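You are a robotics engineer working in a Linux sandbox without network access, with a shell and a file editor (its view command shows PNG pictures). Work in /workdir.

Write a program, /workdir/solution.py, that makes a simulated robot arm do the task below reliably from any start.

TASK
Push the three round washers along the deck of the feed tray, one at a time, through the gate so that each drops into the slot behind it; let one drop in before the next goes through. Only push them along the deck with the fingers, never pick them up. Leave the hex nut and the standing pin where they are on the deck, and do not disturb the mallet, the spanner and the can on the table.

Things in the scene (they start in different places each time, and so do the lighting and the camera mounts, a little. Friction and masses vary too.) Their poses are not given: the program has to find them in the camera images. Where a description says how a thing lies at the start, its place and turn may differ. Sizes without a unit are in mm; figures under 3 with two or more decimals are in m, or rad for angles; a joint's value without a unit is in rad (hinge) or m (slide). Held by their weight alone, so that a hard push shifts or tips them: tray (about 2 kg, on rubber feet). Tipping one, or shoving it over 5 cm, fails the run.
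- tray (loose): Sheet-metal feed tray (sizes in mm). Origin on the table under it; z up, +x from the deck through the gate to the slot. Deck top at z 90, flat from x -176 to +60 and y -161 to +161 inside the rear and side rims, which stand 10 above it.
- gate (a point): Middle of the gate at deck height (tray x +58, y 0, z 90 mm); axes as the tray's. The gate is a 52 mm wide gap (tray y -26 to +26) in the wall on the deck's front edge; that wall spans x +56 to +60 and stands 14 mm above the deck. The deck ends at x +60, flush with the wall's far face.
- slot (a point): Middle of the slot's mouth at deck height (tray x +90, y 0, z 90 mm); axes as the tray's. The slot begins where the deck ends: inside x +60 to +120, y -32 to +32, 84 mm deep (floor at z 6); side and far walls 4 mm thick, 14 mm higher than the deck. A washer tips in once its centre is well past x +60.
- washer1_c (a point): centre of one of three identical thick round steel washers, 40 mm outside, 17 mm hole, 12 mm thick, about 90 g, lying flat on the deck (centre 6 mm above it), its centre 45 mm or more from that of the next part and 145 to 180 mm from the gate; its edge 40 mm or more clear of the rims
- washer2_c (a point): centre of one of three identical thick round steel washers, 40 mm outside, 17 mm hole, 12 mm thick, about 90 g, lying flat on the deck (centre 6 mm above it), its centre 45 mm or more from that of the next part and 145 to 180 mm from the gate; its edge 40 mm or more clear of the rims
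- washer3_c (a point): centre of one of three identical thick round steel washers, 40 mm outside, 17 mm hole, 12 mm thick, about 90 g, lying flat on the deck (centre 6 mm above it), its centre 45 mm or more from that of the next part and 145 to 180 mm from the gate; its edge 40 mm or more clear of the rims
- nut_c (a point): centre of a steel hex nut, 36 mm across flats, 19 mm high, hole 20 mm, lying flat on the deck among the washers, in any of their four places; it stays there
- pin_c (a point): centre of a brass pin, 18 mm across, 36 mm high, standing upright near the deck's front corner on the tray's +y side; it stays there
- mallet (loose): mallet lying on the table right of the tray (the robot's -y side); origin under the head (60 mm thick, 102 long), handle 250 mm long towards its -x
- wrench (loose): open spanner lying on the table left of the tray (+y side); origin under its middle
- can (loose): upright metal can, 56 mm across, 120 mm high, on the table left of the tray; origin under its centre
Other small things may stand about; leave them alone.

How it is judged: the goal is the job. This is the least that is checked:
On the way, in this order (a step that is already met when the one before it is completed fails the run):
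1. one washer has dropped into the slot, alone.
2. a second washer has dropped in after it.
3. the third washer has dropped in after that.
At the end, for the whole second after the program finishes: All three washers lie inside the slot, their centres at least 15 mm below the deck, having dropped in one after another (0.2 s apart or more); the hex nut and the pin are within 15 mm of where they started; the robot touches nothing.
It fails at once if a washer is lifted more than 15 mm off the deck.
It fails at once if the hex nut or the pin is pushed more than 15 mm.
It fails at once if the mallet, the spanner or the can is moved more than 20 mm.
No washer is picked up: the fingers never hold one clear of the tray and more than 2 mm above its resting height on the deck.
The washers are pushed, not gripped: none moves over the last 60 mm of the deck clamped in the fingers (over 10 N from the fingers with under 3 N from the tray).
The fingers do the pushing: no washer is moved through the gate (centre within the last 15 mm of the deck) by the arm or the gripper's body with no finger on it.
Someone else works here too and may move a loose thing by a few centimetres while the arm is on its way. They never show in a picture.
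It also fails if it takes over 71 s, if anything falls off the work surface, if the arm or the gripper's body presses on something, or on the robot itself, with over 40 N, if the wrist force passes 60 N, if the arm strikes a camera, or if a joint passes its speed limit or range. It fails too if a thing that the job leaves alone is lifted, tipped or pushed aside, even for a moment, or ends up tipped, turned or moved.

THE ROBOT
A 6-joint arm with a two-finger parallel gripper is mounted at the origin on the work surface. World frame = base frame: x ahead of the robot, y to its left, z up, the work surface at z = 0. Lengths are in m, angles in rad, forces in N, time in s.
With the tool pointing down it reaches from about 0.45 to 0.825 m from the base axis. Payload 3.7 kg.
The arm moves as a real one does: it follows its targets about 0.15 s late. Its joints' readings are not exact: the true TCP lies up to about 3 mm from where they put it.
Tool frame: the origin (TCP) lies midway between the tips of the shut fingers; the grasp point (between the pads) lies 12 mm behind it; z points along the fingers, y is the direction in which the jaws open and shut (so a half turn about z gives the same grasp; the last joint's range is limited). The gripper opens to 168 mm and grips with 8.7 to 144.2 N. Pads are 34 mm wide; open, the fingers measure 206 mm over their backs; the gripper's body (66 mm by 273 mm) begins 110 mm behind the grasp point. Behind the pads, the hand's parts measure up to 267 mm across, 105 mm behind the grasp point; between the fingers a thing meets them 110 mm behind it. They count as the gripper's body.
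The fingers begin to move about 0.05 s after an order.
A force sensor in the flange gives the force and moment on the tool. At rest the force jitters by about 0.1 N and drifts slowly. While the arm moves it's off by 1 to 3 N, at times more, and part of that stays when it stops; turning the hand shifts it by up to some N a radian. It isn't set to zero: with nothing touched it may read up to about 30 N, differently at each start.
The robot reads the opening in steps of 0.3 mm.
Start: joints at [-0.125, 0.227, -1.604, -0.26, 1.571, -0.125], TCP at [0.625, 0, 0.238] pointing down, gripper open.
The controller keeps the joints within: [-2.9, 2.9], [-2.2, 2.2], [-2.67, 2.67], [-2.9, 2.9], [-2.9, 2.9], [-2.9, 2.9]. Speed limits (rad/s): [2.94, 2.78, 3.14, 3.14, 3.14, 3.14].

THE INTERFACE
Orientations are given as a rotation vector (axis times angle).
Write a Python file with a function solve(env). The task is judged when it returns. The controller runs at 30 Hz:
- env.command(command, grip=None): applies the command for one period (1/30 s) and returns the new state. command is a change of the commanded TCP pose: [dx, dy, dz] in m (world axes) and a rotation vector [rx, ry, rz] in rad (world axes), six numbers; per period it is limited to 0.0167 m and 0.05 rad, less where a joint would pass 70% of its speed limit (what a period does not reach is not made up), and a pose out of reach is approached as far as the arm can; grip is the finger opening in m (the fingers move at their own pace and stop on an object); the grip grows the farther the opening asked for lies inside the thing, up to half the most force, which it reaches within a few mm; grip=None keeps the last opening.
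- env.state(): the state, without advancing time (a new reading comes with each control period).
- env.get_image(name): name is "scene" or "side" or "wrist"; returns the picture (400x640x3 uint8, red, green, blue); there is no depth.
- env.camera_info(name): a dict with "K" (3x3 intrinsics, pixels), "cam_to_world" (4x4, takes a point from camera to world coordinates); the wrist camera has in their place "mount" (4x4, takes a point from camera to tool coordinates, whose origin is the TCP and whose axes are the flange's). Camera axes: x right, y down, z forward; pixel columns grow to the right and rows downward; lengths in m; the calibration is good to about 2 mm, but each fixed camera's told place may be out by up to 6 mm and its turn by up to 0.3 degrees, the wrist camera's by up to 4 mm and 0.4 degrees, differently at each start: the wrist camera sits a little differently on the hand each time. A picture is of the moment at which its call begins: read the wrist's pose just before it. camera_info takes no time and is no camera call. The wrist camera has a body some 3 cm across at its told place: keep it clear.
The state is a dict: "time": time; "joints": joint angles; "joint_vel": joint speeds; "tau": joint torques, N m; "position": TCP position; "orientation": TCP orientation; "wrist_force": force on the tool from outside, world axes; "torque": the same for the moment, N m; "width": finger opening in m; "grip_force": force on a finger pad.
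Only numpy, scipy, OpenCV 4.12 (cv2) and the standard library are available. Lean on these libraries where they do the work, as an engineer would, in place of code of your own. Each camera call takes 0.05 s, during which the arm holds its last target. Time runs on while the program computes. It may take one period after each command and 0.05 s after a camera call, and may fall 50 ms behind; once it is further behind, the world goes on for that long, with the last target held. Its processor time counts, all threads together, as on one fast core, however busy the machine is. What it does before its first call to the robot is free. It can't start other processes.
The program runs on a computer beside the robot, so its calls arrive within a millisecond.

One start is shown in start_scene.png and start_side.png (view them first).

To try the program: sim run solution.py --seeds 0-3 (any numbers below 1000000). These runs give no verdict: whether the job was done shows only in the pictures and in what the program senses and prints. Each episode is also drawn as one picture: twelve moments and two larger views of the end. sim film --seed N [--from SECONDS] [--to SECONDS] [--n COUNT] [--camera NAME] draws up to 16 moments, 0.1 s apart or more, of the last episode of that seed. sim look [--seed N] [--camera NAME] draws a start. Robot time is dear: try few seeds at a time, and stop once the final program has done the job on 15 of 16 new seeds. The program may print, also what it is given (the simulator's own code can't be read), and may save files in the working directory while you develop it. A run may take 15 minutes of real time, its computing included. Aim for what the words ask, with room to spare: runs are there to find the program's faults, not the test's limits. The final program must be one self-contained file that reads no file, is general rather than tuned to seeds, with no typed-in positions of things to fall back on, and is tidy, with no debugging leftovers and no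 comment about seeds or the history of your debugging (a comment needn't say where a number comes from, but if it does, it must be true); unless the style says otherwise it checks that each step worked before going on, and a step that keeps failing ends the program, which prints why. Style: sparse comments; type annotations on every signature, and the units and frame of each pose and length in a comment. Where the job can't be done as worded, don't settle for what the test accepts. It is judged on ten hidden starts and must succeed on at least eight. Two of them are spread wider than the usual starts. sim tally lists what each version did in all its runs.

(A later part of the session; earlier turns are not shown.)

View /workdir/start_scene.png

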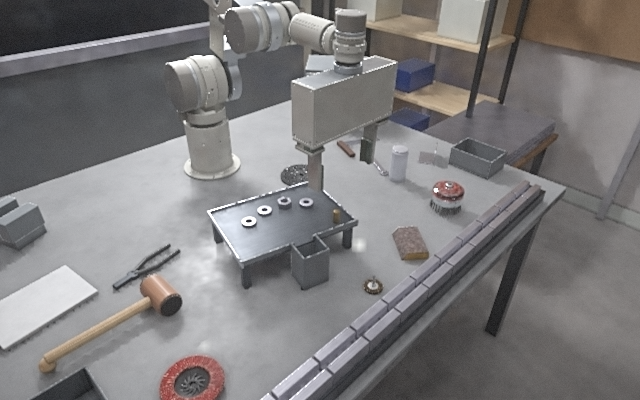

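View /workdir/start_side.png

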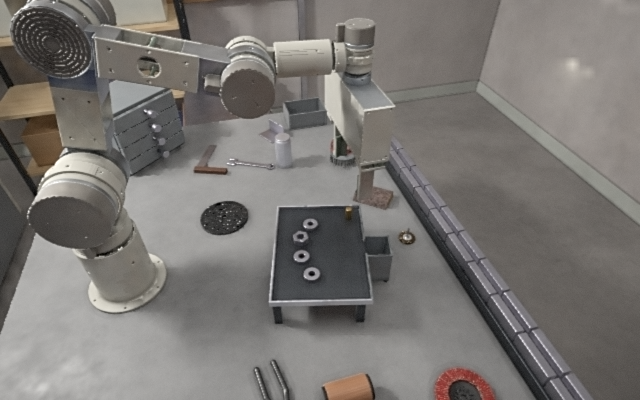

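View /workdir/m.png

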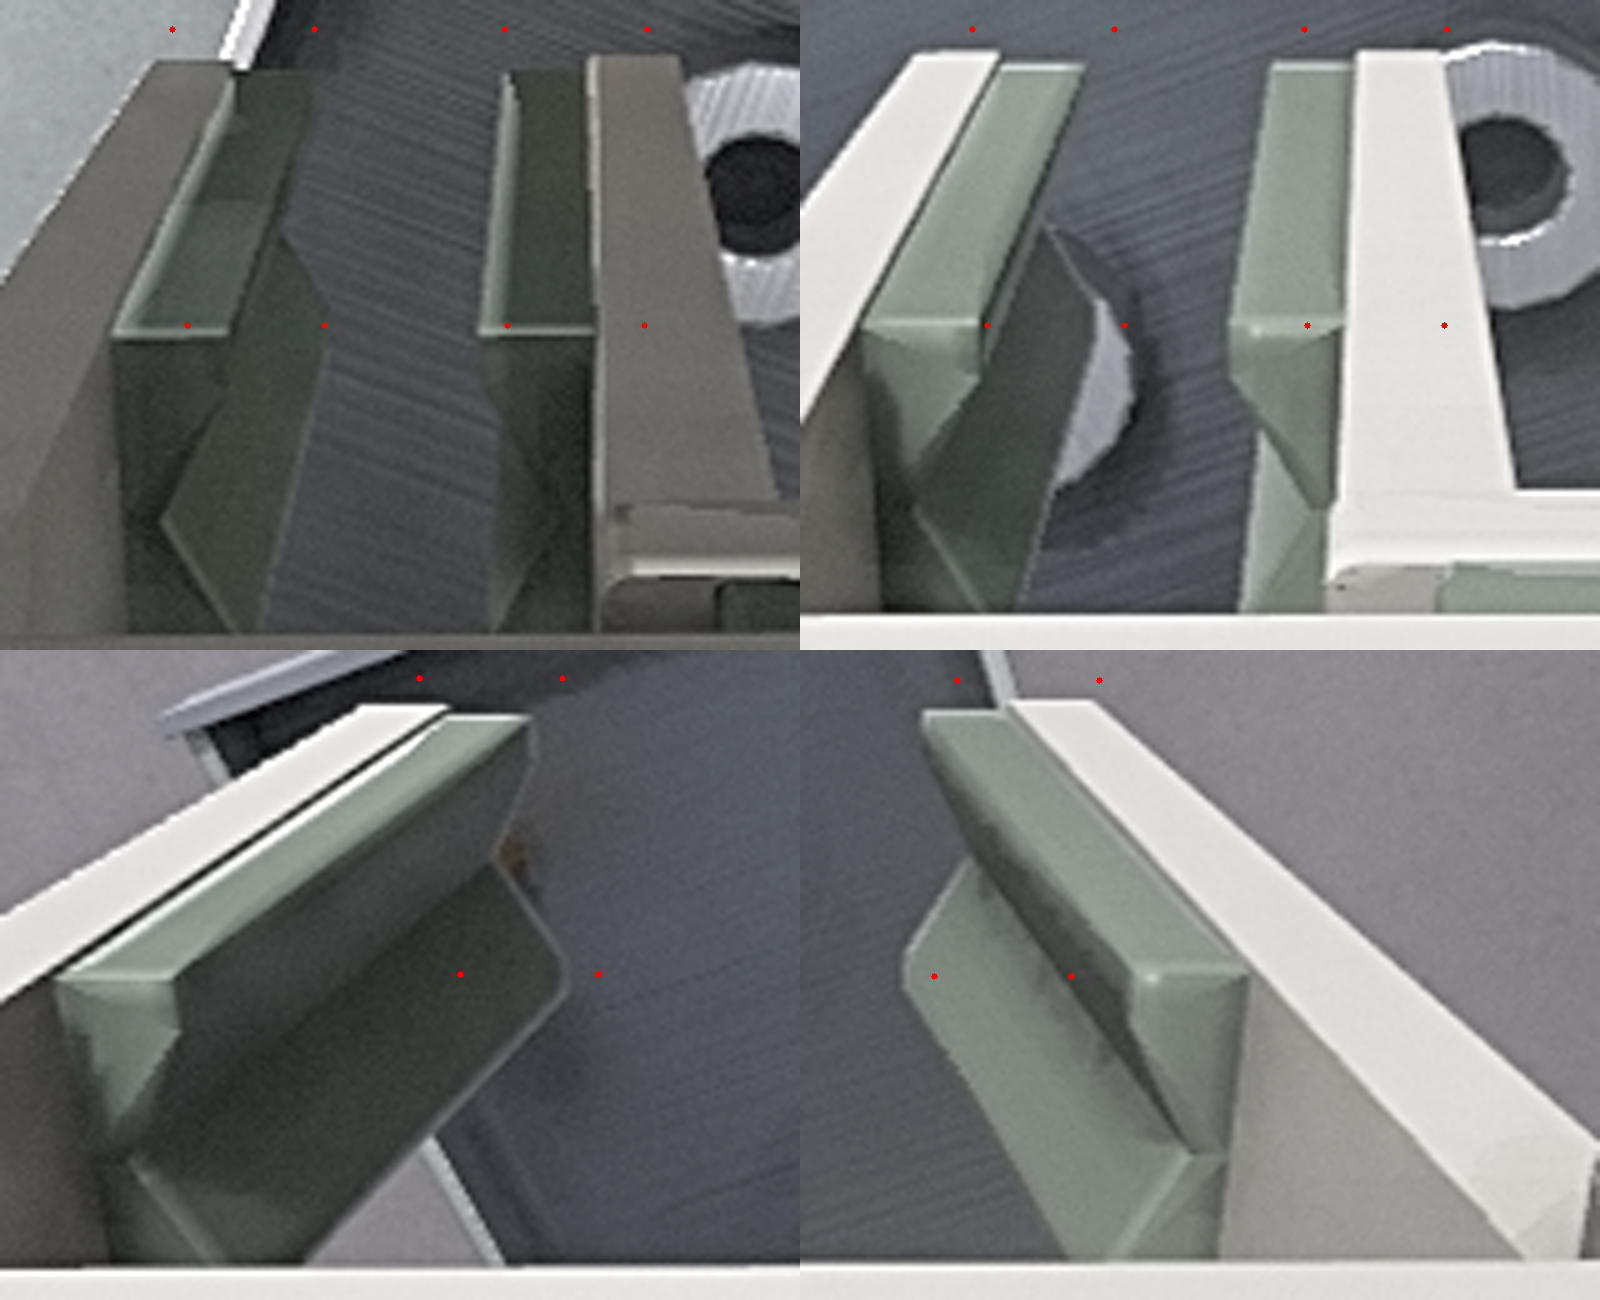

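```bash
cd /workdir; time (for s in $(seq 10 33); do p=$(sim look --seed $s --camera wrist | awk '{print $2}'); cp $p d/look$s.png; done); python3 -c "
import cv2,numpy as np
I=[cv2.resize(cv2.imread(f'd/look{i}.png'),(480,300),interpolation=cv2.INTER_AREA) for i in range(10,34)]
cv2.imwrite('m.png',np.vstack([np.hstack(I[i:i+4]) for i in range(0,24,4)]))"
```

View /workdir/m.png

```text

real	2m57.529s
user	0m1.829s
sys	0m0.889s
```

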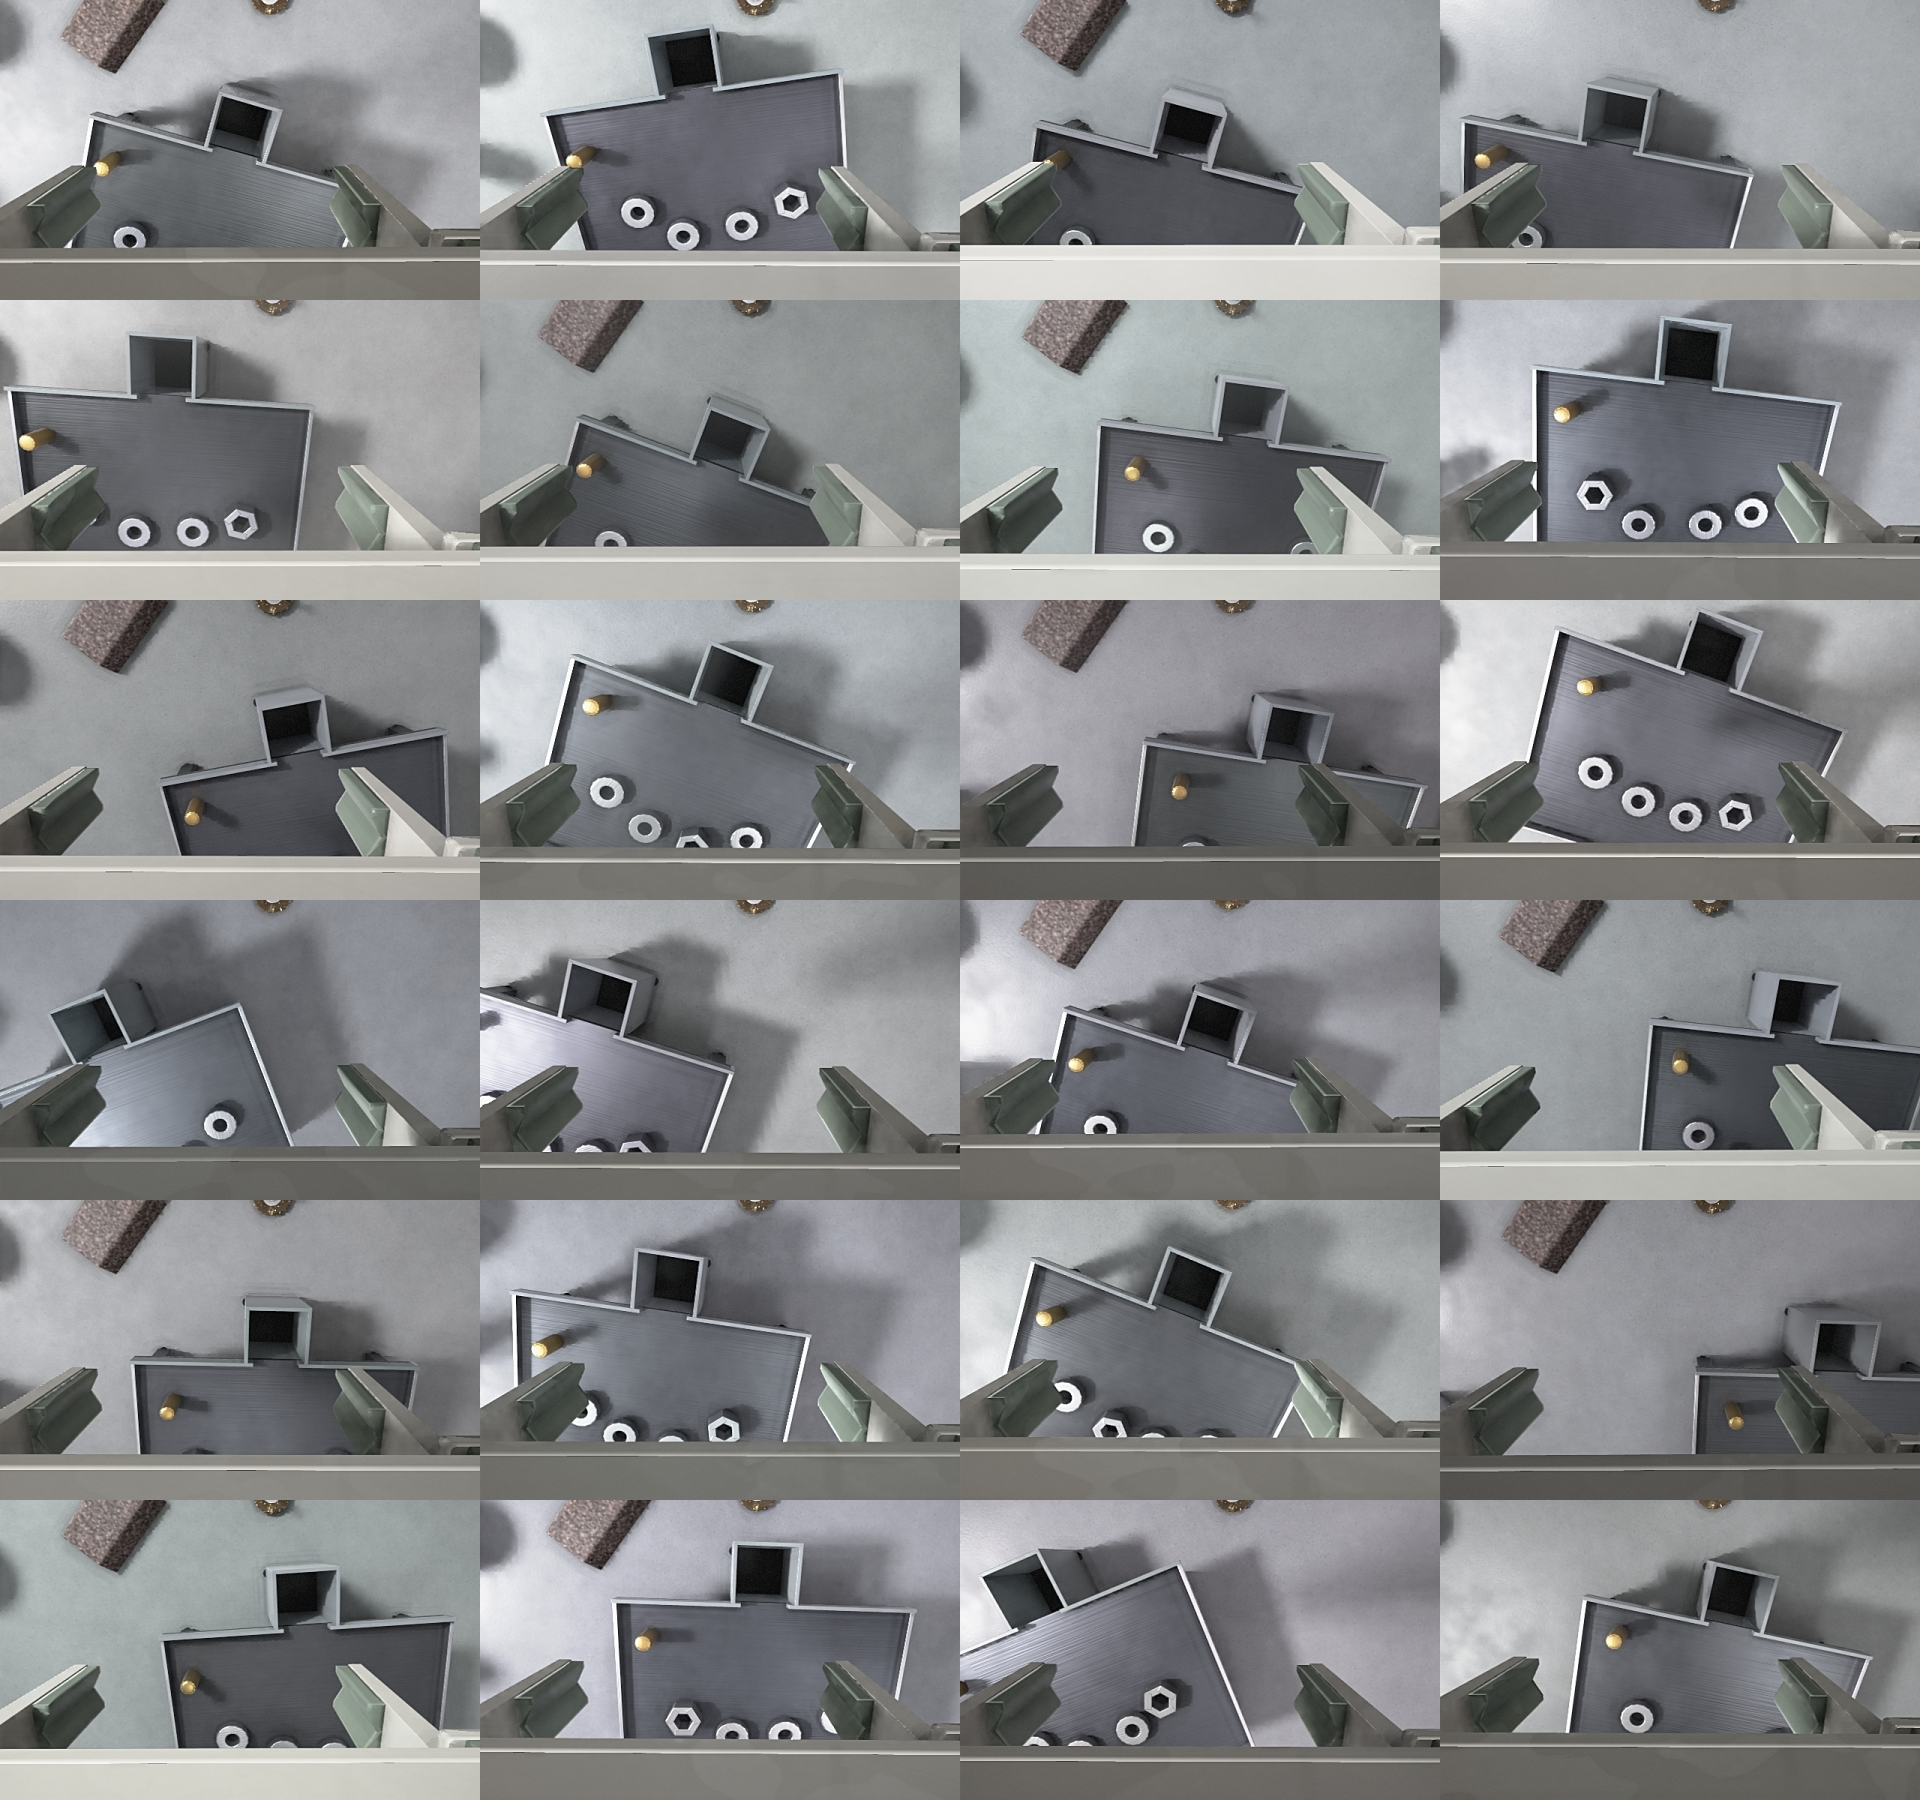

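```bash
cd /workdir; cat > solution.py <<'E'
"""Push three washers through the gate of a feed tray, guided by the wrist camera.

The fingers stay slightly apart, so that their two front edges cradle a washer.
Lengths are in m, angles in rad, forces in N and times in s throughout.
A planar pose is (x, y, yaw). The tray's pose is always given in the world frame.
"""
from dataclasses import dataclass, replace
from itertools import product
from typing import Any, Callable

import cv2
import numpy as np
from scipy.ndimage import gaussian_filter1d, maximum_filter
from scipy.optimize import least_squares
from scipy.spatial.transform import Rotation

Array = np.ndarray

# Tray and parts: m, tray frame (its z is the world's).
DECK_Z, RIM_Z, WALL_Z, WASHER_Z, NUT_Z, PIN_Z = 0.090, 0.100, 0.104, 0.102, 0.109, 0.126
REAR_X, WALL_X, EDGE_X, SLOT_END_X = -0.176, 0.056, 0.060, 0.120
SIDE_Y, GATE_Y, SLOT_Y = 0.161, 0.026, 0.032
WASHER_R, HOLE_R, NUT_R, PIN_R = 0.020, 0.0085, 0.0208, 0.009
CHECK_X, STRAIGHT_X, DROP_X = 0.015, 0.045, 0.068  # stations of a washer's centre
WASHERS = 3

# Fingertips: m, tool frame.
GAP = 0.014
TIPS = np.array([0.017, GAP / 2 + 0.019])  # half sizes of the pair in x and y
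CRADLE = TIPS[0] + np.sqrt(WASHER_R**2 - (GAP / 2) ** 2)  # TCP to a cradled washer's centre
STANDOFF = 0.0035  # left between fingers and washer on the way down

# TCP heights: m, world frame.
PUSH_Z, HOVER_Z, TRAVEL_Z, CALIBRATE_Z, SURVEY_Z, SEARCH_Z = 0.095, 0.125, 0.155, 0.20, 0.38, 0.42

RATE = 30.0  # Hz
PUSH_SPEED, GATE_SPEED = 0.06, 0.035  # m/s
FORCE_LIMIT = 9.0  # N, change from the reading before a guarded move
LATEST_START = 59.0  # s, after which another push would not fit into the time allowed
MAX_SETBACKS = 5
DOWN = Rotation.from_euler("x", np.pi)


class Setback(Exception):
    """A step did not work; the message says why."""


# ---------------------------------------------------------------- geometry

def turn(xy: Array, yaw: float | Array) -> Array:
    """Rotate vectors (..., 2) about z by yaw (rad)."""
    c, s = np.cos(yaw), np.sin(yaw)
    return np.stack([c * xy[..., 0] - s * xy[..., 1], s * xy[..., 0] + c * xy[..., 1]], -1)


def heading(yaw: float | Array) -> Array:
    return np.stack([np.cos(yaw), np.sin(yaw)], -1)


def to_world(tray: Array, xy: Array) -> Array:
    """Points (..., 2), m: tray frame to world frame."""
    return tray[:2] + turn(xy, tray[2])


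def to_tray(tray: Array, xy: Array) -> Array:
    """Points (..., 2), m: world frame to tray frame."""
    return turn(xy - tray[:2], -tray[2])


def hand_pose(tray: Array, xy: Array, z: float, yaw: float | Array) -> Array:
    """Hand poses (x, y, z, yaw), world frame, from places (m) and yaws (rad) in the tray frame."""
    x, y = np.moveaxis(to_world(tray, np.asarray(xy)), -1, 0)
    return np.stack(np.broadcast_arrays(x, y, z, tray[2] + yaw), -1)


def rigid(position: Array, rotvec: Array) -> Array:
    """4x4 transform from a position (m) and a rotation vector (rad)."""
    transform = np.eye(4)
    transform[:3, :3] = Rotation.from_rotvec(rotvec).as_matrix()
    transform[:3, 3] = position
    return transform


# ---------------------------------------------------------------- pictures

@dataclass
class View:
    rgb: Array
    gray: Array  # NaN where the hand hides the scene
    K: Array
    tool: Array  # 4x4, tool frame to world frame, m
    mount: Array  # 4x4, camera frame to tool frame, m

    def plane(self, z: float) -> Array:
        """Homography from world (x, y) at height z (m) to pixels."""
        P = self.K @ np.linalg.inv(self.tool @ self.mount)[:3]
        return np.column_stack([P[:, 0], P[:, 1], P[:, 2] * z + P[:, 3]])

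    def pixels(self, xy: Array, z: float | Array) -> Array:
        """Pixels of world points (..., 2) at height z, m."""
        points = np.stack(np.broadcast_arrays(xy[..., 0], xy[..., 1], z, 1.0), -1)
        uvw = points @ (self.K @ np.linalg.inv(self.tool @ self.mount)[:3]).T
        return uvw[..., :2] / uvw[..., 2:]

    def locate(self, uv: Array, z: float | Array) -> Array:
        """World (x, y), m, where the rays of pixels (n, 2) reach height z (m)."""
        camera = self.tool @ self.mount
        rays = np.column_stack([uv, np.ones(len(uv))]) @ (camera[:3, :3] @ np.linalg.inv(self.K)).T
        return camera[:2, 3] + rays[:, :2] * ((z - camera[2, 3]) / rays[:, 2])[:, None]

    def sample(self, xy: Array, z: float | Array, image: Array | None = None) -> Array:
        """Picture values at a grid (n, m, 2) of world points at height z, m; NaN if unseen."""
        return cv2.remap(self.gray if image is None else image, self.pixels(xy, z).astype(np.float32),
                         None, cv2.INTER_LINEAR, borderValue=np.nan)


def make_view(rgb: Array, K: Array, tool: Array, mount: Array) -> View:
    gray = cv2.cvtColor(rgb, cv2.COLOR_RGB2GRAY).astype(np.float32)
    view = View(rgb, gray, K, tool, mount)
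    hidden = np.zeros(gray.shape, np.uint8)
    in_tool = replace(view, tool=np.eye(4))
    # Boxes round the fingers and the body: half sizes in x and y, then z range; m, tool frame.
    for x, y, near, far in ((TIPS[0] + 0.002, TIPS[1] + 0.005, -0.125, 0.0), (0.033, 0.14, -0.14, -0.122)):
        corners = np.array(list(product((-x, x), (-y, y), (near, far))))
        outline = in_tool.pixels(corners[:, :2], corners[:, 2]).astype(np.int32)
        cv2.fillConvexPoly(hidden, cv2.convexHull(outline), 1)
    gray[hidden > 0] = np.nan
    return view


def edge_directions(picture: Array) -> Array:
    """Gradients (..., 2) along columns and rows, scaled to about one on any clear edge."""
    smooth = cv2.GaussianBlur(picture, (3, 3), 0.7)
    slope = np.nan_to_num(np.stack(np.gradient(smooth)[::-1], -1))
    return slope / (np.linalg.norm(slope, axis=-1, keepdims=True) + 5.0)


def steepest_rise(profiles: Array, offsets: Array) -> tuple[Array, Array]:
    """Per row of grey values: the offset (m) of its steepest rise, and whether that is an edge."""
    step = offsets[1] - offsets[0]
    slope = np.nan_to_num(gaussian_filter1d(profiles, 1.5, axis=1, order=1, truncate=2.5), nan=-1e3)
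    peak = slope[:, 1:-1].argmax(1) + 1
    before, top, after = (slope[np.arange(len(slope)), peak + k] for k in (-1, 0, 1))
    found = (top / abs(step) > 4000) & (top >= np.maximum(before, after)) & (np.minimum(before, after) > -1e3)
    shift = 0.5 * (after - before) / np.maximum(2 * top - before - after, 1e-6)
    return offsets[peak] + np.clip(shift, -1, 1) * step, found


# ---------------------------------------------------------------- finding the tray

def tray_outline() -> tuple[Array, Array, Array]:
    """Inner top edges of rims and walls: points, heights (m) and normals into the metal; tray frame."""
    edges = [((REAR_X, -SIDE_Y), (REAR_X, SIDE_Y), RIM_Z, (-1, 0)),
             ((SLOT_END_X, -SLOT_Y), (SLOT_END_X, SLOT_Y), WALL_Z, (1, 0))]
    for s in (-1, 1):
        edges += [((REAR_X, s * SIDE_Y), (WALL_X, s * SIDE_Y), RIM_Z, (0, s)),
                  ((WALL_X, s * GATE_Y), (WALL_X, s * SIDE_Y), WALL_Z, (1, 0)),
                  ((EDGE_X, s * SLOT_Y), (SLOT_END_X, s * SLOT_Y), WALL_Z, (0, s))]
    rows = []
    for start, end, z, normal in edges:
        count = round(np.linalg.norm(np.subtract(end, start)) / 0.007)
        rows += [(*point, z, *normal) for point in np.linspace(start, end, count + 1)[1:-1]]
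    table = np.array(rows)
    return table[:, :2], table[:, 2], table[:, 3:]


OUTLINE, OUTLINE_Z, OUTLINE_NORMAL = tray_outline()


@dataclass
class Edges:
    index: Array  # into OUTLINE
    uv: Array  # pixels where those points were found
    in_sight: int  # outline points in the picture, found or not

    def errors(self, view: View, tray: Array) -> Array:
        """Distances (m) of the found edges from the outline of a tray at this pose."""
        seen = to_tray(tray, view.locate(self.uv, OUTLINE_Z[self.index]))
        return np.sum((seen - OUTLINE[self.index]) * OUTLINE_NORMAL[self.index], 1)

    def support(self, view: View, tray: Array) -> float:
        """Share of the outline in sight that agrees with this tray pose."""
        return np.sum(np.abs(self.errors(view, tray)) < 0.0012) / max(self.in_sight, 30)


def measure_edges(view: View, tray: Array, reach: float) -> Edges:
    """Look for each outline point within reach (m) of where the tray pose puts it."""
    offsets = np.arange(-reach - 0.0016, reach + 0.0017, 0.0004)
    lines = OUTLINE[:, None] + offsets[:, None] * OUTLINE_NORMAL[:, None]
    along = turn(OUTLINE_NORMAL, np.pi / 2)[:, None]
    profiles = np.mean([view.sample(to_world(tray, lines + d * along), OUTLINE_Z[:, None])
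                        for d in (-0.002, 0.0, 0.002)], 0)
    offset, found = steepest_rise(profiles, offsets)
    in_sight = np.isfinite(profiles).all(1)
    index = np.flatnonzero(found & in_sight)
    points = OUTLINE[index] + offset[index, None] * OUTLINE_NORMAL[index]
    return Edges(index, view.pixels(to_world(tray, points), OUTLINE_Z[index]), int(in_sight.sum()))


def refine_tray(view: View, guess: Array, reaches: tuple[float, ...]) -> tuple[Array, float]:
    """Tray pose fitted to edges sought within each reach (m) in turn, and its support."""
    tray = guess
    for reach in reaches:
        edges = measure_edges(view, tray, reach)
        tray = least_squares(lambda t: np.r_[edges.errors(view, t), (t - guess) * (0.1, 0.1, 0.02)] * 1e3,
                             tray, loss="soft_l1", f_scale=0.4, x_scale=(1, 1, 5), ftol=1e-4).x
    return tray, edges.support(view, tray)


def find_tray(view: View) -> Array:
    """Tray pose from a search of the whole picture, for a slot facing away from the robot."""
    cell, half, template_half = 0.003, 170, 82  # m, cells, cells
    corner = view.locate(view.K[None, :2, 2], RIM_Z)[0] - half * cell
    steps = np.arange(2 * half + 1) * cell
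    grid = corner + np.stack(np.meshgrid(steps, steps), -1)
    field = edge_directions(view.sample(grid, WASHER_Z, cv2.blur(view.gray, (3, 3))))
    best_score, best = -np.inf, np.zeros(3)
    for yaw in np.radians(np.arange(-70, 71, 2)):
        template = np.zeros((2 * template_half + 1, 2 * template_half + 1, 2), np.float32)
        column, row = np.rint(turn(OUTLINE, yaw) / cell).astype(int).T + template_half
        template[row, column] = turn(OUTLINE_NORMAL, yaw)
        _, score, _, place = cv2.minMaxLoc(cv2.matchTemplate(field, template, cv2.TM_CCORR))
        if score > best_score:
            best_score, best = score, np.r_[corner + np.add(place, template_half) * cell, yaw]
    tray, support = refine_tray(view, best, (0.007, 0.004))
    if support < 0.3:
        raise Setback("the tray is not to be seen")
    return tray


def fit_mount(views: list[View], trays: list[Array]) -> tuple[Array, Array]:
    """Camera mount (4x4, camera to tool frame) and tray pose that agree with all the views."""
    told = views[0].mount
    scale = np.array([0.003] * 3 + [0.005] * 3)  # m and rad: likely error of the told mount

    def mount_at(x: Array) -> Array:
        return told @ rigid(x[3:6], x[6:])

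    def residuals(x: Array) -> Array:
        errors = [e.errors(replace(v, mount=mount_at(x)), x[:3]) * 1e3 for e, v in zip(edges, views)]
        return np.concatenate([*errors, 0.5 * x[3:] / scale])

    edges = [measure_edges(v, t, 0.005) for v, t in zip(views, trays)]
    x = least_squares(residuals, np.r_[trays[-1], np.zeros(6)], loss="soft_l1", f_scale=0.4,
                      x_scale=np.r_[scale[:3], scale], ftol=1e-5).x
    support = min(e.support(replace(v, mount=mount_at(x)), x[:3]) for e, v in zip(edges, views))
    if support < 0.6 or np.abs(x[3:] / scale).max() > 3:
        raise Setback("the calibration views disagree")
    return mount_at(x), x[:3]


# ---------------------------------------------------------------- finding the parts

@dataclass
class Ring:
    centre: Array  # m, world frame
    sixfold: float  # m, amplitude of the six-cornered part of its outline
    support: float  # share of the outline in sight that fits


@dataclass
class Layout:
    """Centres of the parts: m, tray frame."""
    washers: list[Array]
    nut: Array
    pin: Array


def fit_ring(view: View, centre: Array, z: float) -> Ring:
    """Outline of a washer or nut whose top, at height z (m), is near centre (m, world frame)."""
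    angles = np.linspace(0, 2 * np.pi, 72, endpoint=False)
    rays = heading(angles)
    basis = np.column_stack([rays, heading(6 * angles), np.ones(len(angles))])
    for reach in (0.007, 0.0045):
        radii = np.arange(WASHER_R + reach, WASHER_R - reach, -0.0004)
        profiles = view.sample(centre + radii[:, None] * rays[:, None], z)
        radius, found = steepest_rise(profiles, radii)
        in_sight = np.isfinite(profiles[:, len(radii) // 2 - 6:]).all(1)
        found &= in_sight
        if found.sum() < 24:
            return Ring(centre, 0.0, 0.0)
        A, b = basis[found], (radius[found] - WASHER_R) * 1e3
        fit = least_squares(lambda x: A @ x - b, np.zeros(5), jac=lambda x: A.copy(),
                            loss="soft_l1", f_scale=0.3, ftol=1e-3)
        centre = centre + fit.x[:2] / 1e3
    support = np.sum(np.abs(fit.fun) < 0.8) / in_sight.sum() if abs(fit.x[4]) < 1.8 else 0.0
    return Ring(centre, np.hypot(*fit.x[2:4]) / 1e3, support)


def find_washer(view: View, expected: Array) -> Array:
    """Centre of the washer that should lie at expected; both m, world frame."""
    ring = fit_ring(view, expected, WASHER_Z)
    if ring.support < 0.6 or np.linalg.norm(ring.centre - expected) > 0.006:
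        raise Setback("the washer is not where it should be")
    return ring.centre


def find_pin(view: View, tray: Array) -> Array:
    """Place of the pin (m, tray frame): the most brass-coloured spot in its quarter of the deck."""
    grid = np.stack(np.meshgrid(np.arange(REAR_X / 2, WALL_X - PIN_R, 0.002),
                                np.arange(0, SIDE_Y - PIN_R, 0.002)), -1)
    brass = view.rgb[..., 0].astype(np.float32) - view.rgb[..., 2]
    seen = np.nan_to_num(view.sample(to_world(tray, grid), (DECK_Z + 3 * PIN_Z) / 4, brass))
    return grid.reshape(-1, 2)[cv2.blur(seen, (9, 9)).argmax()]


def find_parts(view: View, tray: Array) -> Layout:
    cell = 0.001  # m
    grid = np.stack(np.meshgrid(np.arange(REAR_X, SLOT_END_X, cell), np.arange(-SIDE_Y, SIDE_Y, cell)), -1)
    field = edge_directions(view.sample(to_world(tray, grid), WASHER_Z))
    steps = np.arange(-24, 25) * cell
    spokes = np.stack(np.meshgrid(steps, steps), -1)
    r = np.linalg.norm(spokes, axis=-1, keepdims=True) + 1e-9
    weight = np.exp(-((r - HOLE_R) / 0.0015) ** 2) - np.exp(-((r - WASHER_R) / 0.0015) ** 2)
    kernel = (spokes / r * weight / np.abs(weight).sum()).astype(np.float32)
    score = sum(cv2.filter2D(field[..., k], -1, kernel[..., k]) for k in (0, 1))
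    peaks = (score == maximum_filter(score, 31)) & (score > 0.2) & (grid[..., 0] < DROP_X)
    rings = [fit_ring(view, to_world(tray, place), WASHER_Z) for place in grid[peaks]]
    rings = [ring for ring in rings if ring.support > 0.55]
    nuts = [ring for ring in rings if ring.sixfold > 0.0006]
    if len(nuts) != 1:
        raise Setback(f"{len(nuts)} parts look like the nut")
    nut = view.locate(view.pixels(nuts[0].centre[None], WASHER_Z), NUT_Z)[0]
    washers = [to_tray(tray, ring.centre) for ring in rings if ring is not nuts[0]]
    return Layout(washers, to_tray(tray, nut), find_pin(view, tray))


# ---------------------------------------------------------------- planning

@dataclass
class Push:
    """Tray frame."""
    path: Array  # (n, 2), m: the washer's centre
    yaw: Array  # (n,), rad: the hand
    clearance: float  # m, least distance from anything that is not to be touched
    cost: float


def tip_distance(tcp: Array, yaw: Array, point: Array) -> Array:
    """Distance from fingertips at tcp, turned by yaw (rad), to a point; m, tray frame."""
    return np.linalg.norm(np.maximum(np.abs(turn(point - tcp, -yaw)) - TIPS, 0), axis=-1)


def plan_push(washer: Array, obstacles: list[tuple[Array, float]]) -> Push:
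    """Best of a family of Bezier paths into the gate; obstacles are (centre, radius); m, tray frame."""
    end = np.array([min(max(STRAIGHT_X, washer[0] + 0.01), DROP_X - 0.001), 0.0])
    distance = np.linalg.norm(end - washer)
    bearing = np.arctan2(-washer[1], EDGE_X + WASHER_R - washer[0])
    veer, lead, tail, skew = np.array(list(product(
        np.radians(np.arange(-70, 71, 5)), (0.15, 0.3, 0.5), (0.25, 0.4), np.radians([-12, 0, 12])))).T
    second = washer + (lead * distance)[:, None] * heading(bearing + veer)
    third = end - (tail * distance)[:, None] * (1, 0)
    t = np.linspace(0, 1, 50)[:, None]
    curve = ((1 - t) ** 3 * washer + 3 * t * (1 - t) ** 2 * second[:, None]
             + 3 * t**2 * (1 - t) * third[:, None] + t**3 * end)
    straight = np.linspace(end, (DROP_X, 0), 9)[1:]
    path = np.concatenate([curve, np.broadcast_to(straight, (len(curve), *straight.shape))], 1)
    tangent = np.gradient(path, axis=1)
    # Skew turns the hand off the line of travel, within the cradle's hold, to get past a neighbour.
    fade = np.interp(np.arange(path.shape[1]), (20, 40), (1, 0))
    yaw = np.arctan2(tangent[..., 1], tangent[..., 0]) + skew[:, None] * fade
    tcp = path - CRADLE * heading(yaw)
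    tcp[:, 0] -= STANDOFF * heading(yaw[:, 0])

    corners = tcp[:, :, None] + turn(TIPS * list(product((-1, 1), (-1, 1))), yaw[..., None])
    to_wall = np.hypot(np.maximum(WALL_X - path[..., 0], 0), np.maximum(GATE_Y - np.abs(path[..., 1]), 0))
    gaps = [(corners[..., 0] - REAR_X).min(2), (WALL_X - corners[..., 0]).min(2),
            (SIDE_Y - np.abs(corners[..., 1])).min(2), to_wall - WASHER_R]
    for centre, radius in obstacles:
        gaps += [tip_distance(tcp, yaw, centre) - radius,
                 np.linalg.norm(path - centre, axis=-1) - WASHER_R - radius]
    gaps = np.min(gaps, axis=2)
    bending = np.sum(np.diff(yaw) ** 2 / np.linalg.norm(np.diff(path, axis=1), axis=-1), 1)
    cost = np.exp(-gaps / 0.0025).sum(0) + 0.002 * bending + 0.3 * np.abs(skew)
    best = cost.argmin()
    return Push(path[best], yaw[best], gaps[:, best].min(), cost[best])


def choose_push(layout: Layout) -> Push:
    """Push for whichever washer has the most room."""
    fixed = [(layout.nut, NUT_R), (layout.pin, PIN_R + 0.005)]
    pushes = [plan_push(washer, fixed + [(other, WASHER_R) for other in layout.washers if other is not washer])
              for washer in layout.washers]
    best = min(pushes, key=lambda push: push.cost)
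    if best.clearance < 0:
        raise Setback("no washer has a free way to the gate")
    return best


# ---------------------------------------------------------------- moving

class Robot:
    """The arm with its hand pointing down. Hand poses are (x, y, z, yaw): m and rad, world frame."""

    def __init__(self, env: Any) -> None:
        self.env = env
        info = env.camera_info("wrist")
        self.K, self.mount = np.array(info["K"]), np.array(info["mount"])
        self.read_target()

    def read_target(self) -> None:
        """Take the resting hand's pose as the one that further commands start from."""
        state = self.env.state()
        self.rotation = Rotation.from_rotvec(state["orientation"])
        self.target = np.r_[state["position"], (self.rotation * DOWN.inv()).as_rotvec()[2]]

    def step(self, pose: Array) -> dict:
        rotation = Rotation.from_euler("z", pose[3]) * DOWN
        change = np.r_[pose[:3] - self.target[:3], (rotation * self.rotation.inv()).as_rotvec()]
        self.target, self.rotation = np.array(pose), rotation
        return self.env.command(change, GAP)

    def settle(self) -> None:
        for tick in range(30):
            state = self.step(self.target)
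            if tick >= 6 and np.abs(state["joint_vel"]).max() < 0.005:
                break
        self.read_target()

    def follow(self, poses: Array, speed: float, guarded: bool = False,
               watch: Callable[[], None] | None = None) -> None:
        """Run through hand poses at up to speed (m/s) and come to rest; call watch twice a second."""
        poses = np.vstack([self.target, poses])
        legs = np.diff(poses, axis=0)
        durations = np.maximum(np.linalg.norm(legs[:, :3], axis=1) / speed, np.abs(legs[:, 3]) / 1.1)
        times = np.r_[0, np.cumsum(durations + 1e-6)]
        ticks = np.r_[np.zeros(5), np.arange(0, times[-1], 1 / RATE), np.full(6, times[-1])]
        track = np.column_stack([np.interp(ticks, times, column) for column in poses.T])
        track = gaussian_filter1d(track, 2.0, axis=0, mode="nearest", truncate=2.5)
        unloaded = np.array(self.env.state()["wrist_force"])
        for tick, pose in enumerate(track, 1):
            state = self.step(pose)
            load = np.linalg.norm(state["wrist_force"] - unloaded)
            if guarded and load > FORCE_LIMIT:
                self.recoil(track[max(tick - 12, 0)])
                raise Setback(f"the fingers met {load:.0f} N")
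            if watch and tick % 15 == 0:
                watch()
        self.settle()

    def recoil(self, pose: Array) -> None:
        """Return at once to a hand pose of a moment ago."""
        for between in np.linspace(self.target, pose, 4)[1:]:
            self.step(between)

    def travel(self, pose: Array) -> None:
        """Go to a hand pose, crossing the tray well above everything on it."""
        ends = np.array([self.target, pose])
        ends[:, 2] = np.maximum(ends[:, 2], TRAVEL_Z)
        self.follow(np.vstack([ends, pose]), 0.25)

    def withdraw(self) -> None:
        """Back away from whatever is before the fingers and rise off the deck."""
        self.settle()
        if self.target[2] < HOVER_Z - 0.005:
            back = self.target - np.r_[0.002 * heading(self.target[3]), 0, 0]
            self.follow(np.array([back, np.r_[back[:2], HOVER_Z, back[3]]]), 0.08)

    def look(self) -> View:
        state = self.env.state()
        tool = rigid(state["position"], state["orientation"])
        return make_view(self.env.get_image("wrist"), self.K, tool, self.mount)


# ---------------------------------------------------------------- the job

def calibrate(robot: Robot) -> Array:
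    """Correct the camera's mount from views with the hand turned both ways; return the tray pose."""
    robot.travel(np.r_[robot.target[:2], SEARCH_Z, robot.target[3]])
    views = [robot.look()]
    trays = [find_tray(views[0])]
    for yaw in (-0.7, 0.7):
        robot.travel(hand_pose(trays[0], (-0.02, 0.0), CALIBRATE_Z, yaw))
        views.append(robot.look())
        trays.append(refine_tray(views[-1], trays[0], (0.012, 0.005))[0])
    robot.mount, tray = fit_mount(views, trays)
    return tray


def survey(robot: Robot, tray: Array) -> tuple[Array, Layout]:
    """Tray pose and parts, seen from above the tray; follows the tray if it has been moved."""
    for _ in range(3):
        robot.travel(hand_pose(tray, (-0.085, robot.mount[1, 3]), SURVEY_Z, 0.0))
        view = robot.look()
        tray, support = refine_tray(view, tray, (0.005, 0.003))
        if support > 0.7:
            return tray, find_parts(view, tray)
        tray = find_tray(view)
    raise Setback("the tray's outline does not fit the picture")


def land_behind(robot: Robot, tray: Array, push: Push) -> Array:
    """Lower the fingers behind the washer; return the tray pose as corrected from close by."""
    start = push.path[0] - (CRADLE + STANDOFF) * heading(push.yaw[0])
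    robot.travel(hand_pose(tray, start, HOVER_Z, push.yaw[0]))
    expected = to_world(tray, push.path[0])
    tray = tray + np.r_[find_washer(robot.look(), expected) - expected, 0]
    robot.follow(hand_pose(tray, start, RIM_Z + 0.014, push.yaw[0]), 0.05, guarded=True)
    find_washer(robot.look(), to_world(tray, push.path[0]))
    robot.follow(hand_pose(tray, start, PUSH_Z, push.yaw[0]), 0.025, guarded=True)
    return tray


def cradled_washer(view: View) -> Array:
    """Centre of the washer before the fingers: m, world frame."""
    return find_washer(view, (view.tool @ (CRADLE, 0, 0, 1))[:2])


def push_through(robot: Robot, tray: Array, push: Push) -> None:
    """Push the washer up to the gate, take aim again, and push it over the deck's edge."""
    tcp = push.path - CRADLE * heading(push.yaw)
    split = max(int(np.argmax(push.path[:, 0] > CHECK_X)), 1)
    robot.follow(hand_pose(tray, tcp[:split], PUSH_Z, push.yaw[:split]), PUSH_SPEED, guarded=True,
                 watch=lambda: cradled_washer(robot.look()))

    view = robot.look()
    seen, support = refine_tray(view, tray, (0.005, 0.003))
    if support < 0.5 or np.linalg.norm(seen[:2] - tray[:2]) > 0.006:
        raise Setback("the gate is not where it should be")
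    offset = turn(cradled_washer(view) - robot.target[:2], -robot.target[3])
    poses = hand_pose(seen, push.path - turn(offset, push.yaw), PUSH_Z, push.yaw)[split - 1:]
    travelled = np.linalg.norm(poses[:, :2] - poses[0, :2], axis=1)
    poses += np.clip(1 - travelled / 0.02, 0, 1)[:, None] * (robot.target - poses[0])
    robot.follow(poses, GATE_SPEED, guarded=True)


def solve(env: Any) -> None:
    robot = Robot(env)
    tray: Array | None = None
    left, pushed, setbacks = WASHERS, False, 0
    while setbacks < MAX_SETBACKS:
        try:
            if tray is None:
                tray = calibrate(robot)
            tray, layout = survey(robot, tray)
            count = len(layout.washers)
            if count != left and not (pushed and count == left - 1):
                raise Setback(f"{count} washers are to be seen on the deck, not {left}")
            dropped, stayed = count < left, pushed and count == left
            left, pushed = count, False
            if dropped:
                print(f"Washer {WASHERS - left} has left the deck through the gate.")
            if stayed:
                setbacks += 1
                print("The washer is still on the deck.")
            if left == 0:
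                return
            if env.state()["time"] > LATEST_START:
                print(f"Stopped: out of time with {left} washers on the deck.")
                return
            push = choose_push(layout)
            close_tray = land_behind(robot, tray, push)
            pushed = True
            push_through(robot, close_tray, push)
        except Setback as setback:
            setbacks += 1
            print(f"Setback: {setback}.")
        robot.withdraw()
    print(f"Stopped after {setbacks} setbacks with {left} washers on the deck.")
E
cat > t1.py <<'E'
import cv2,numpy as np,pickle,glob,time
import solution as S
np.set_printoptions(precision=4,suppress=True)
def draw(v,tray,L=None):
    im=v.rgb[...,::-1].copy(); im[np.isnan(v.gray)]//=2
    for p in v.pixels(S.to_world(tray,S.OUTLINE),S.OUTLINE_Z): cv2.circle(im,tuple(np.rint(p).astype(int).tolist()),1,(0,0,255),-1)
    if L:
        for c,z,col in [(w,.102,(0,255,0)) for w in L.washers]+[(L.nut,.109,(255,0,0)),(L.pin,.126,(255,0,255))]:
            cv2.circle(im,tuple(np.rint(v.pixels(S.to_world(tray,c),z)).astype(int).tolist()),3,col,-1)
    return im
if __name__=='__main__':
  I=[]
  for f in sorted(glob.glob('d/p*')):
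    info,o=pickle.load(open(f,'rb'))
    K=info['wrist']['K'];M=info['wrist']['mount']
    for i in (5,6):
        s=o[i][1]; v=S.make_view(o[i][2],K,S.rigid(s['position'],s['orientation']),M)
        t=time.process_time(); tray=S.find_tray(v); t1=time.process_time()
        print(tray,S.refine_tray(v,tray,(.003,))[1],t1-t)
        try: L=S.find_parts(v,tray); print(L)
        except S.Setback as e: L=None; print(e)
        I.append(draw(v,tray,L))
  s=o[2][1]
  for k in range(10,34):
    v=S.make_view(cv2.imread(f'd/look{k}.png')[...,::-1].copy(),K,S.rigid(s['position'],s['orientation']),M)
    try:
        tray=S.find_tray(v); print(k,tray,S.refine_tray(v,tray,(.003,))[1])
    except S.Setback as e: print(k,e)
    if k in(22,23,32,29): I.append(draw(v,tray))
  cv2.imwrite('m.png',np.vstack([np.hstack(I[i:i+2]) for i in range(0,8,2)]))
E
python3 t1.py
cat > t2.py <<'E'
import numpy as np,time, solution as S
rng=np.random.default_rng(0); res=[];t=time.process_time()
for k in range(300):
    while 1:
        a=np.radians(np.array([-33,-11,11,33])+rng.uniform(-7,7,4)); r=rng.uniform(.145,.18,4)
        P=np.c_[.058-r*np.cos(a),r*np.sin(a)]
        if (P[:,0]>-.116).all() and (abs(P[:,1])<.101).all() and np.linalg.norm(np.diff(P,axis=0),axis=1).min()>.045: break
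    n=rng.integers(4); L=S.Layout([P[i] for i in range(4) if i!=n],P[n],np.array([.02,.12])); c=[];y=[]
    try:
        while L.washers:
            p=S.choose_push(L); c.append(p.clearance); y.append(abs(p.yaw).max()); L.washers=[w for w in L.washers if np.linalg.norm(w-p.path[0])>1e-6]
    except S.Setback: c.append(-.001); print(P.round(3).tolist(),n)
    res.append((min(c)*1e3,np.degrees(max(y))))
print(np.percentile(res,[0,1,5,25,50,95,100],axis=0),(time.process_time()-t)/300)
E
python3 t2.py
```

View /workdir/m.png

```text
[ 0.5367 -0.151  -0.3922] 0.7876106194690266 1.0473885580000002
0 parts look like the nut
[ 0.5365 -0.1519 -0.3918] 0.9036144578313253 1.0756737580000002
Layout(washers=[array([-0.105 , -0.0263]), array([-0.1007,  0.0262]), array([-0.072 ,  0.0906])], nut=array([-0.072 , -0.0836]), pin=array([0.018, 0.128]))
[0.5928 0.041  0.3545] 1.0 1.0820392830000003
Layout(washers=[array([-0.0801, -0.0915]), array([-0.1057, -0.0397]), array([-0.1082,  0.0363])], nut=array([-0.0828,  0.0887]), pin=array([0.014, 0.136]))
[0.5927 0.0405 0.3546] 1.0 1.0159276720000001
Layout(washers=[array([-0.0801, -0.0916]), array([-0.1057, -0.0398])], nut=array([-0.0829,  0.0887]), pin=array([0.014, 0.138]))
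10 [ 0.5482  0.0101 -0.2821] 0.7439024390243902
11 [0.6175 0.0125 0.1456] 0.8380952380952381
12 [ 0.5416  0.0273 -0.2626] 0.7066666666666667
13 [ 0.5566  0.0777 -0.1968] 0.92
14 [ 0.6114  0.0759 -0.062 ] 0.7864077669902912
15 [ 0.5328  0.0114 -0.3706] 0.6338028169014085
16 [ 0.5633 -0.0557 -0.1293] 0.8941176470588236
17 [ 0.6251 -0.0138 -0.1165] 0.6822429906542056
18 [ 0.5441 -0.091   0.1932] 0.9322033898305084
19 [ 0.6004  0.0093 -0.3634] 0.7722772277227723
20 [ 0.5366 -0.1028 -0.1607] 0.9375
21 [ 0.6323 -0.0225 -0.3359] 0.8090909090909091
22 [0.5509 0.1218 0.3586] 0.9558823529411765
23 the tray is not to be seen
24 [ 0.5493 -0.0012 -0.3236] 0.7764705882352941
25 [ 0.5672 -0.136  -0.1085] 0.9538461538461539
26 [ 0.5519 -0.0514 -0.0228] 0.5432098765432098
27 [ 0.5944  0.0582 -0.1465] 0.9387755102040817
28 [ 0.595   0.0332 -0.3794] 0.74
29 [ 0.5214 -0.1939 -0.0289] 0.9387755102040817
30 [ 0.5775 -0.0881  0.0683] 0.7682926829268293
31 [ 0.6032 -0.0585 -0.0327] 0.9574468085106383
32 [0.5919 0.1414 0.3822] 0.8857142857142857
33 [ 0.5792 -0.0568 -0.2075] 0.8666666666666667
[[ 1.71048236 40.92717465]
 [ 2.13304246 41.66835454]
 [ 4.69173613 43.64810782]
 [ 6.         50.41998737]
 [ 6.         54.92268849]
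 [ 6.         64.21646513]
 [ 6.         70.89897178]] 0.3124788662433333
```

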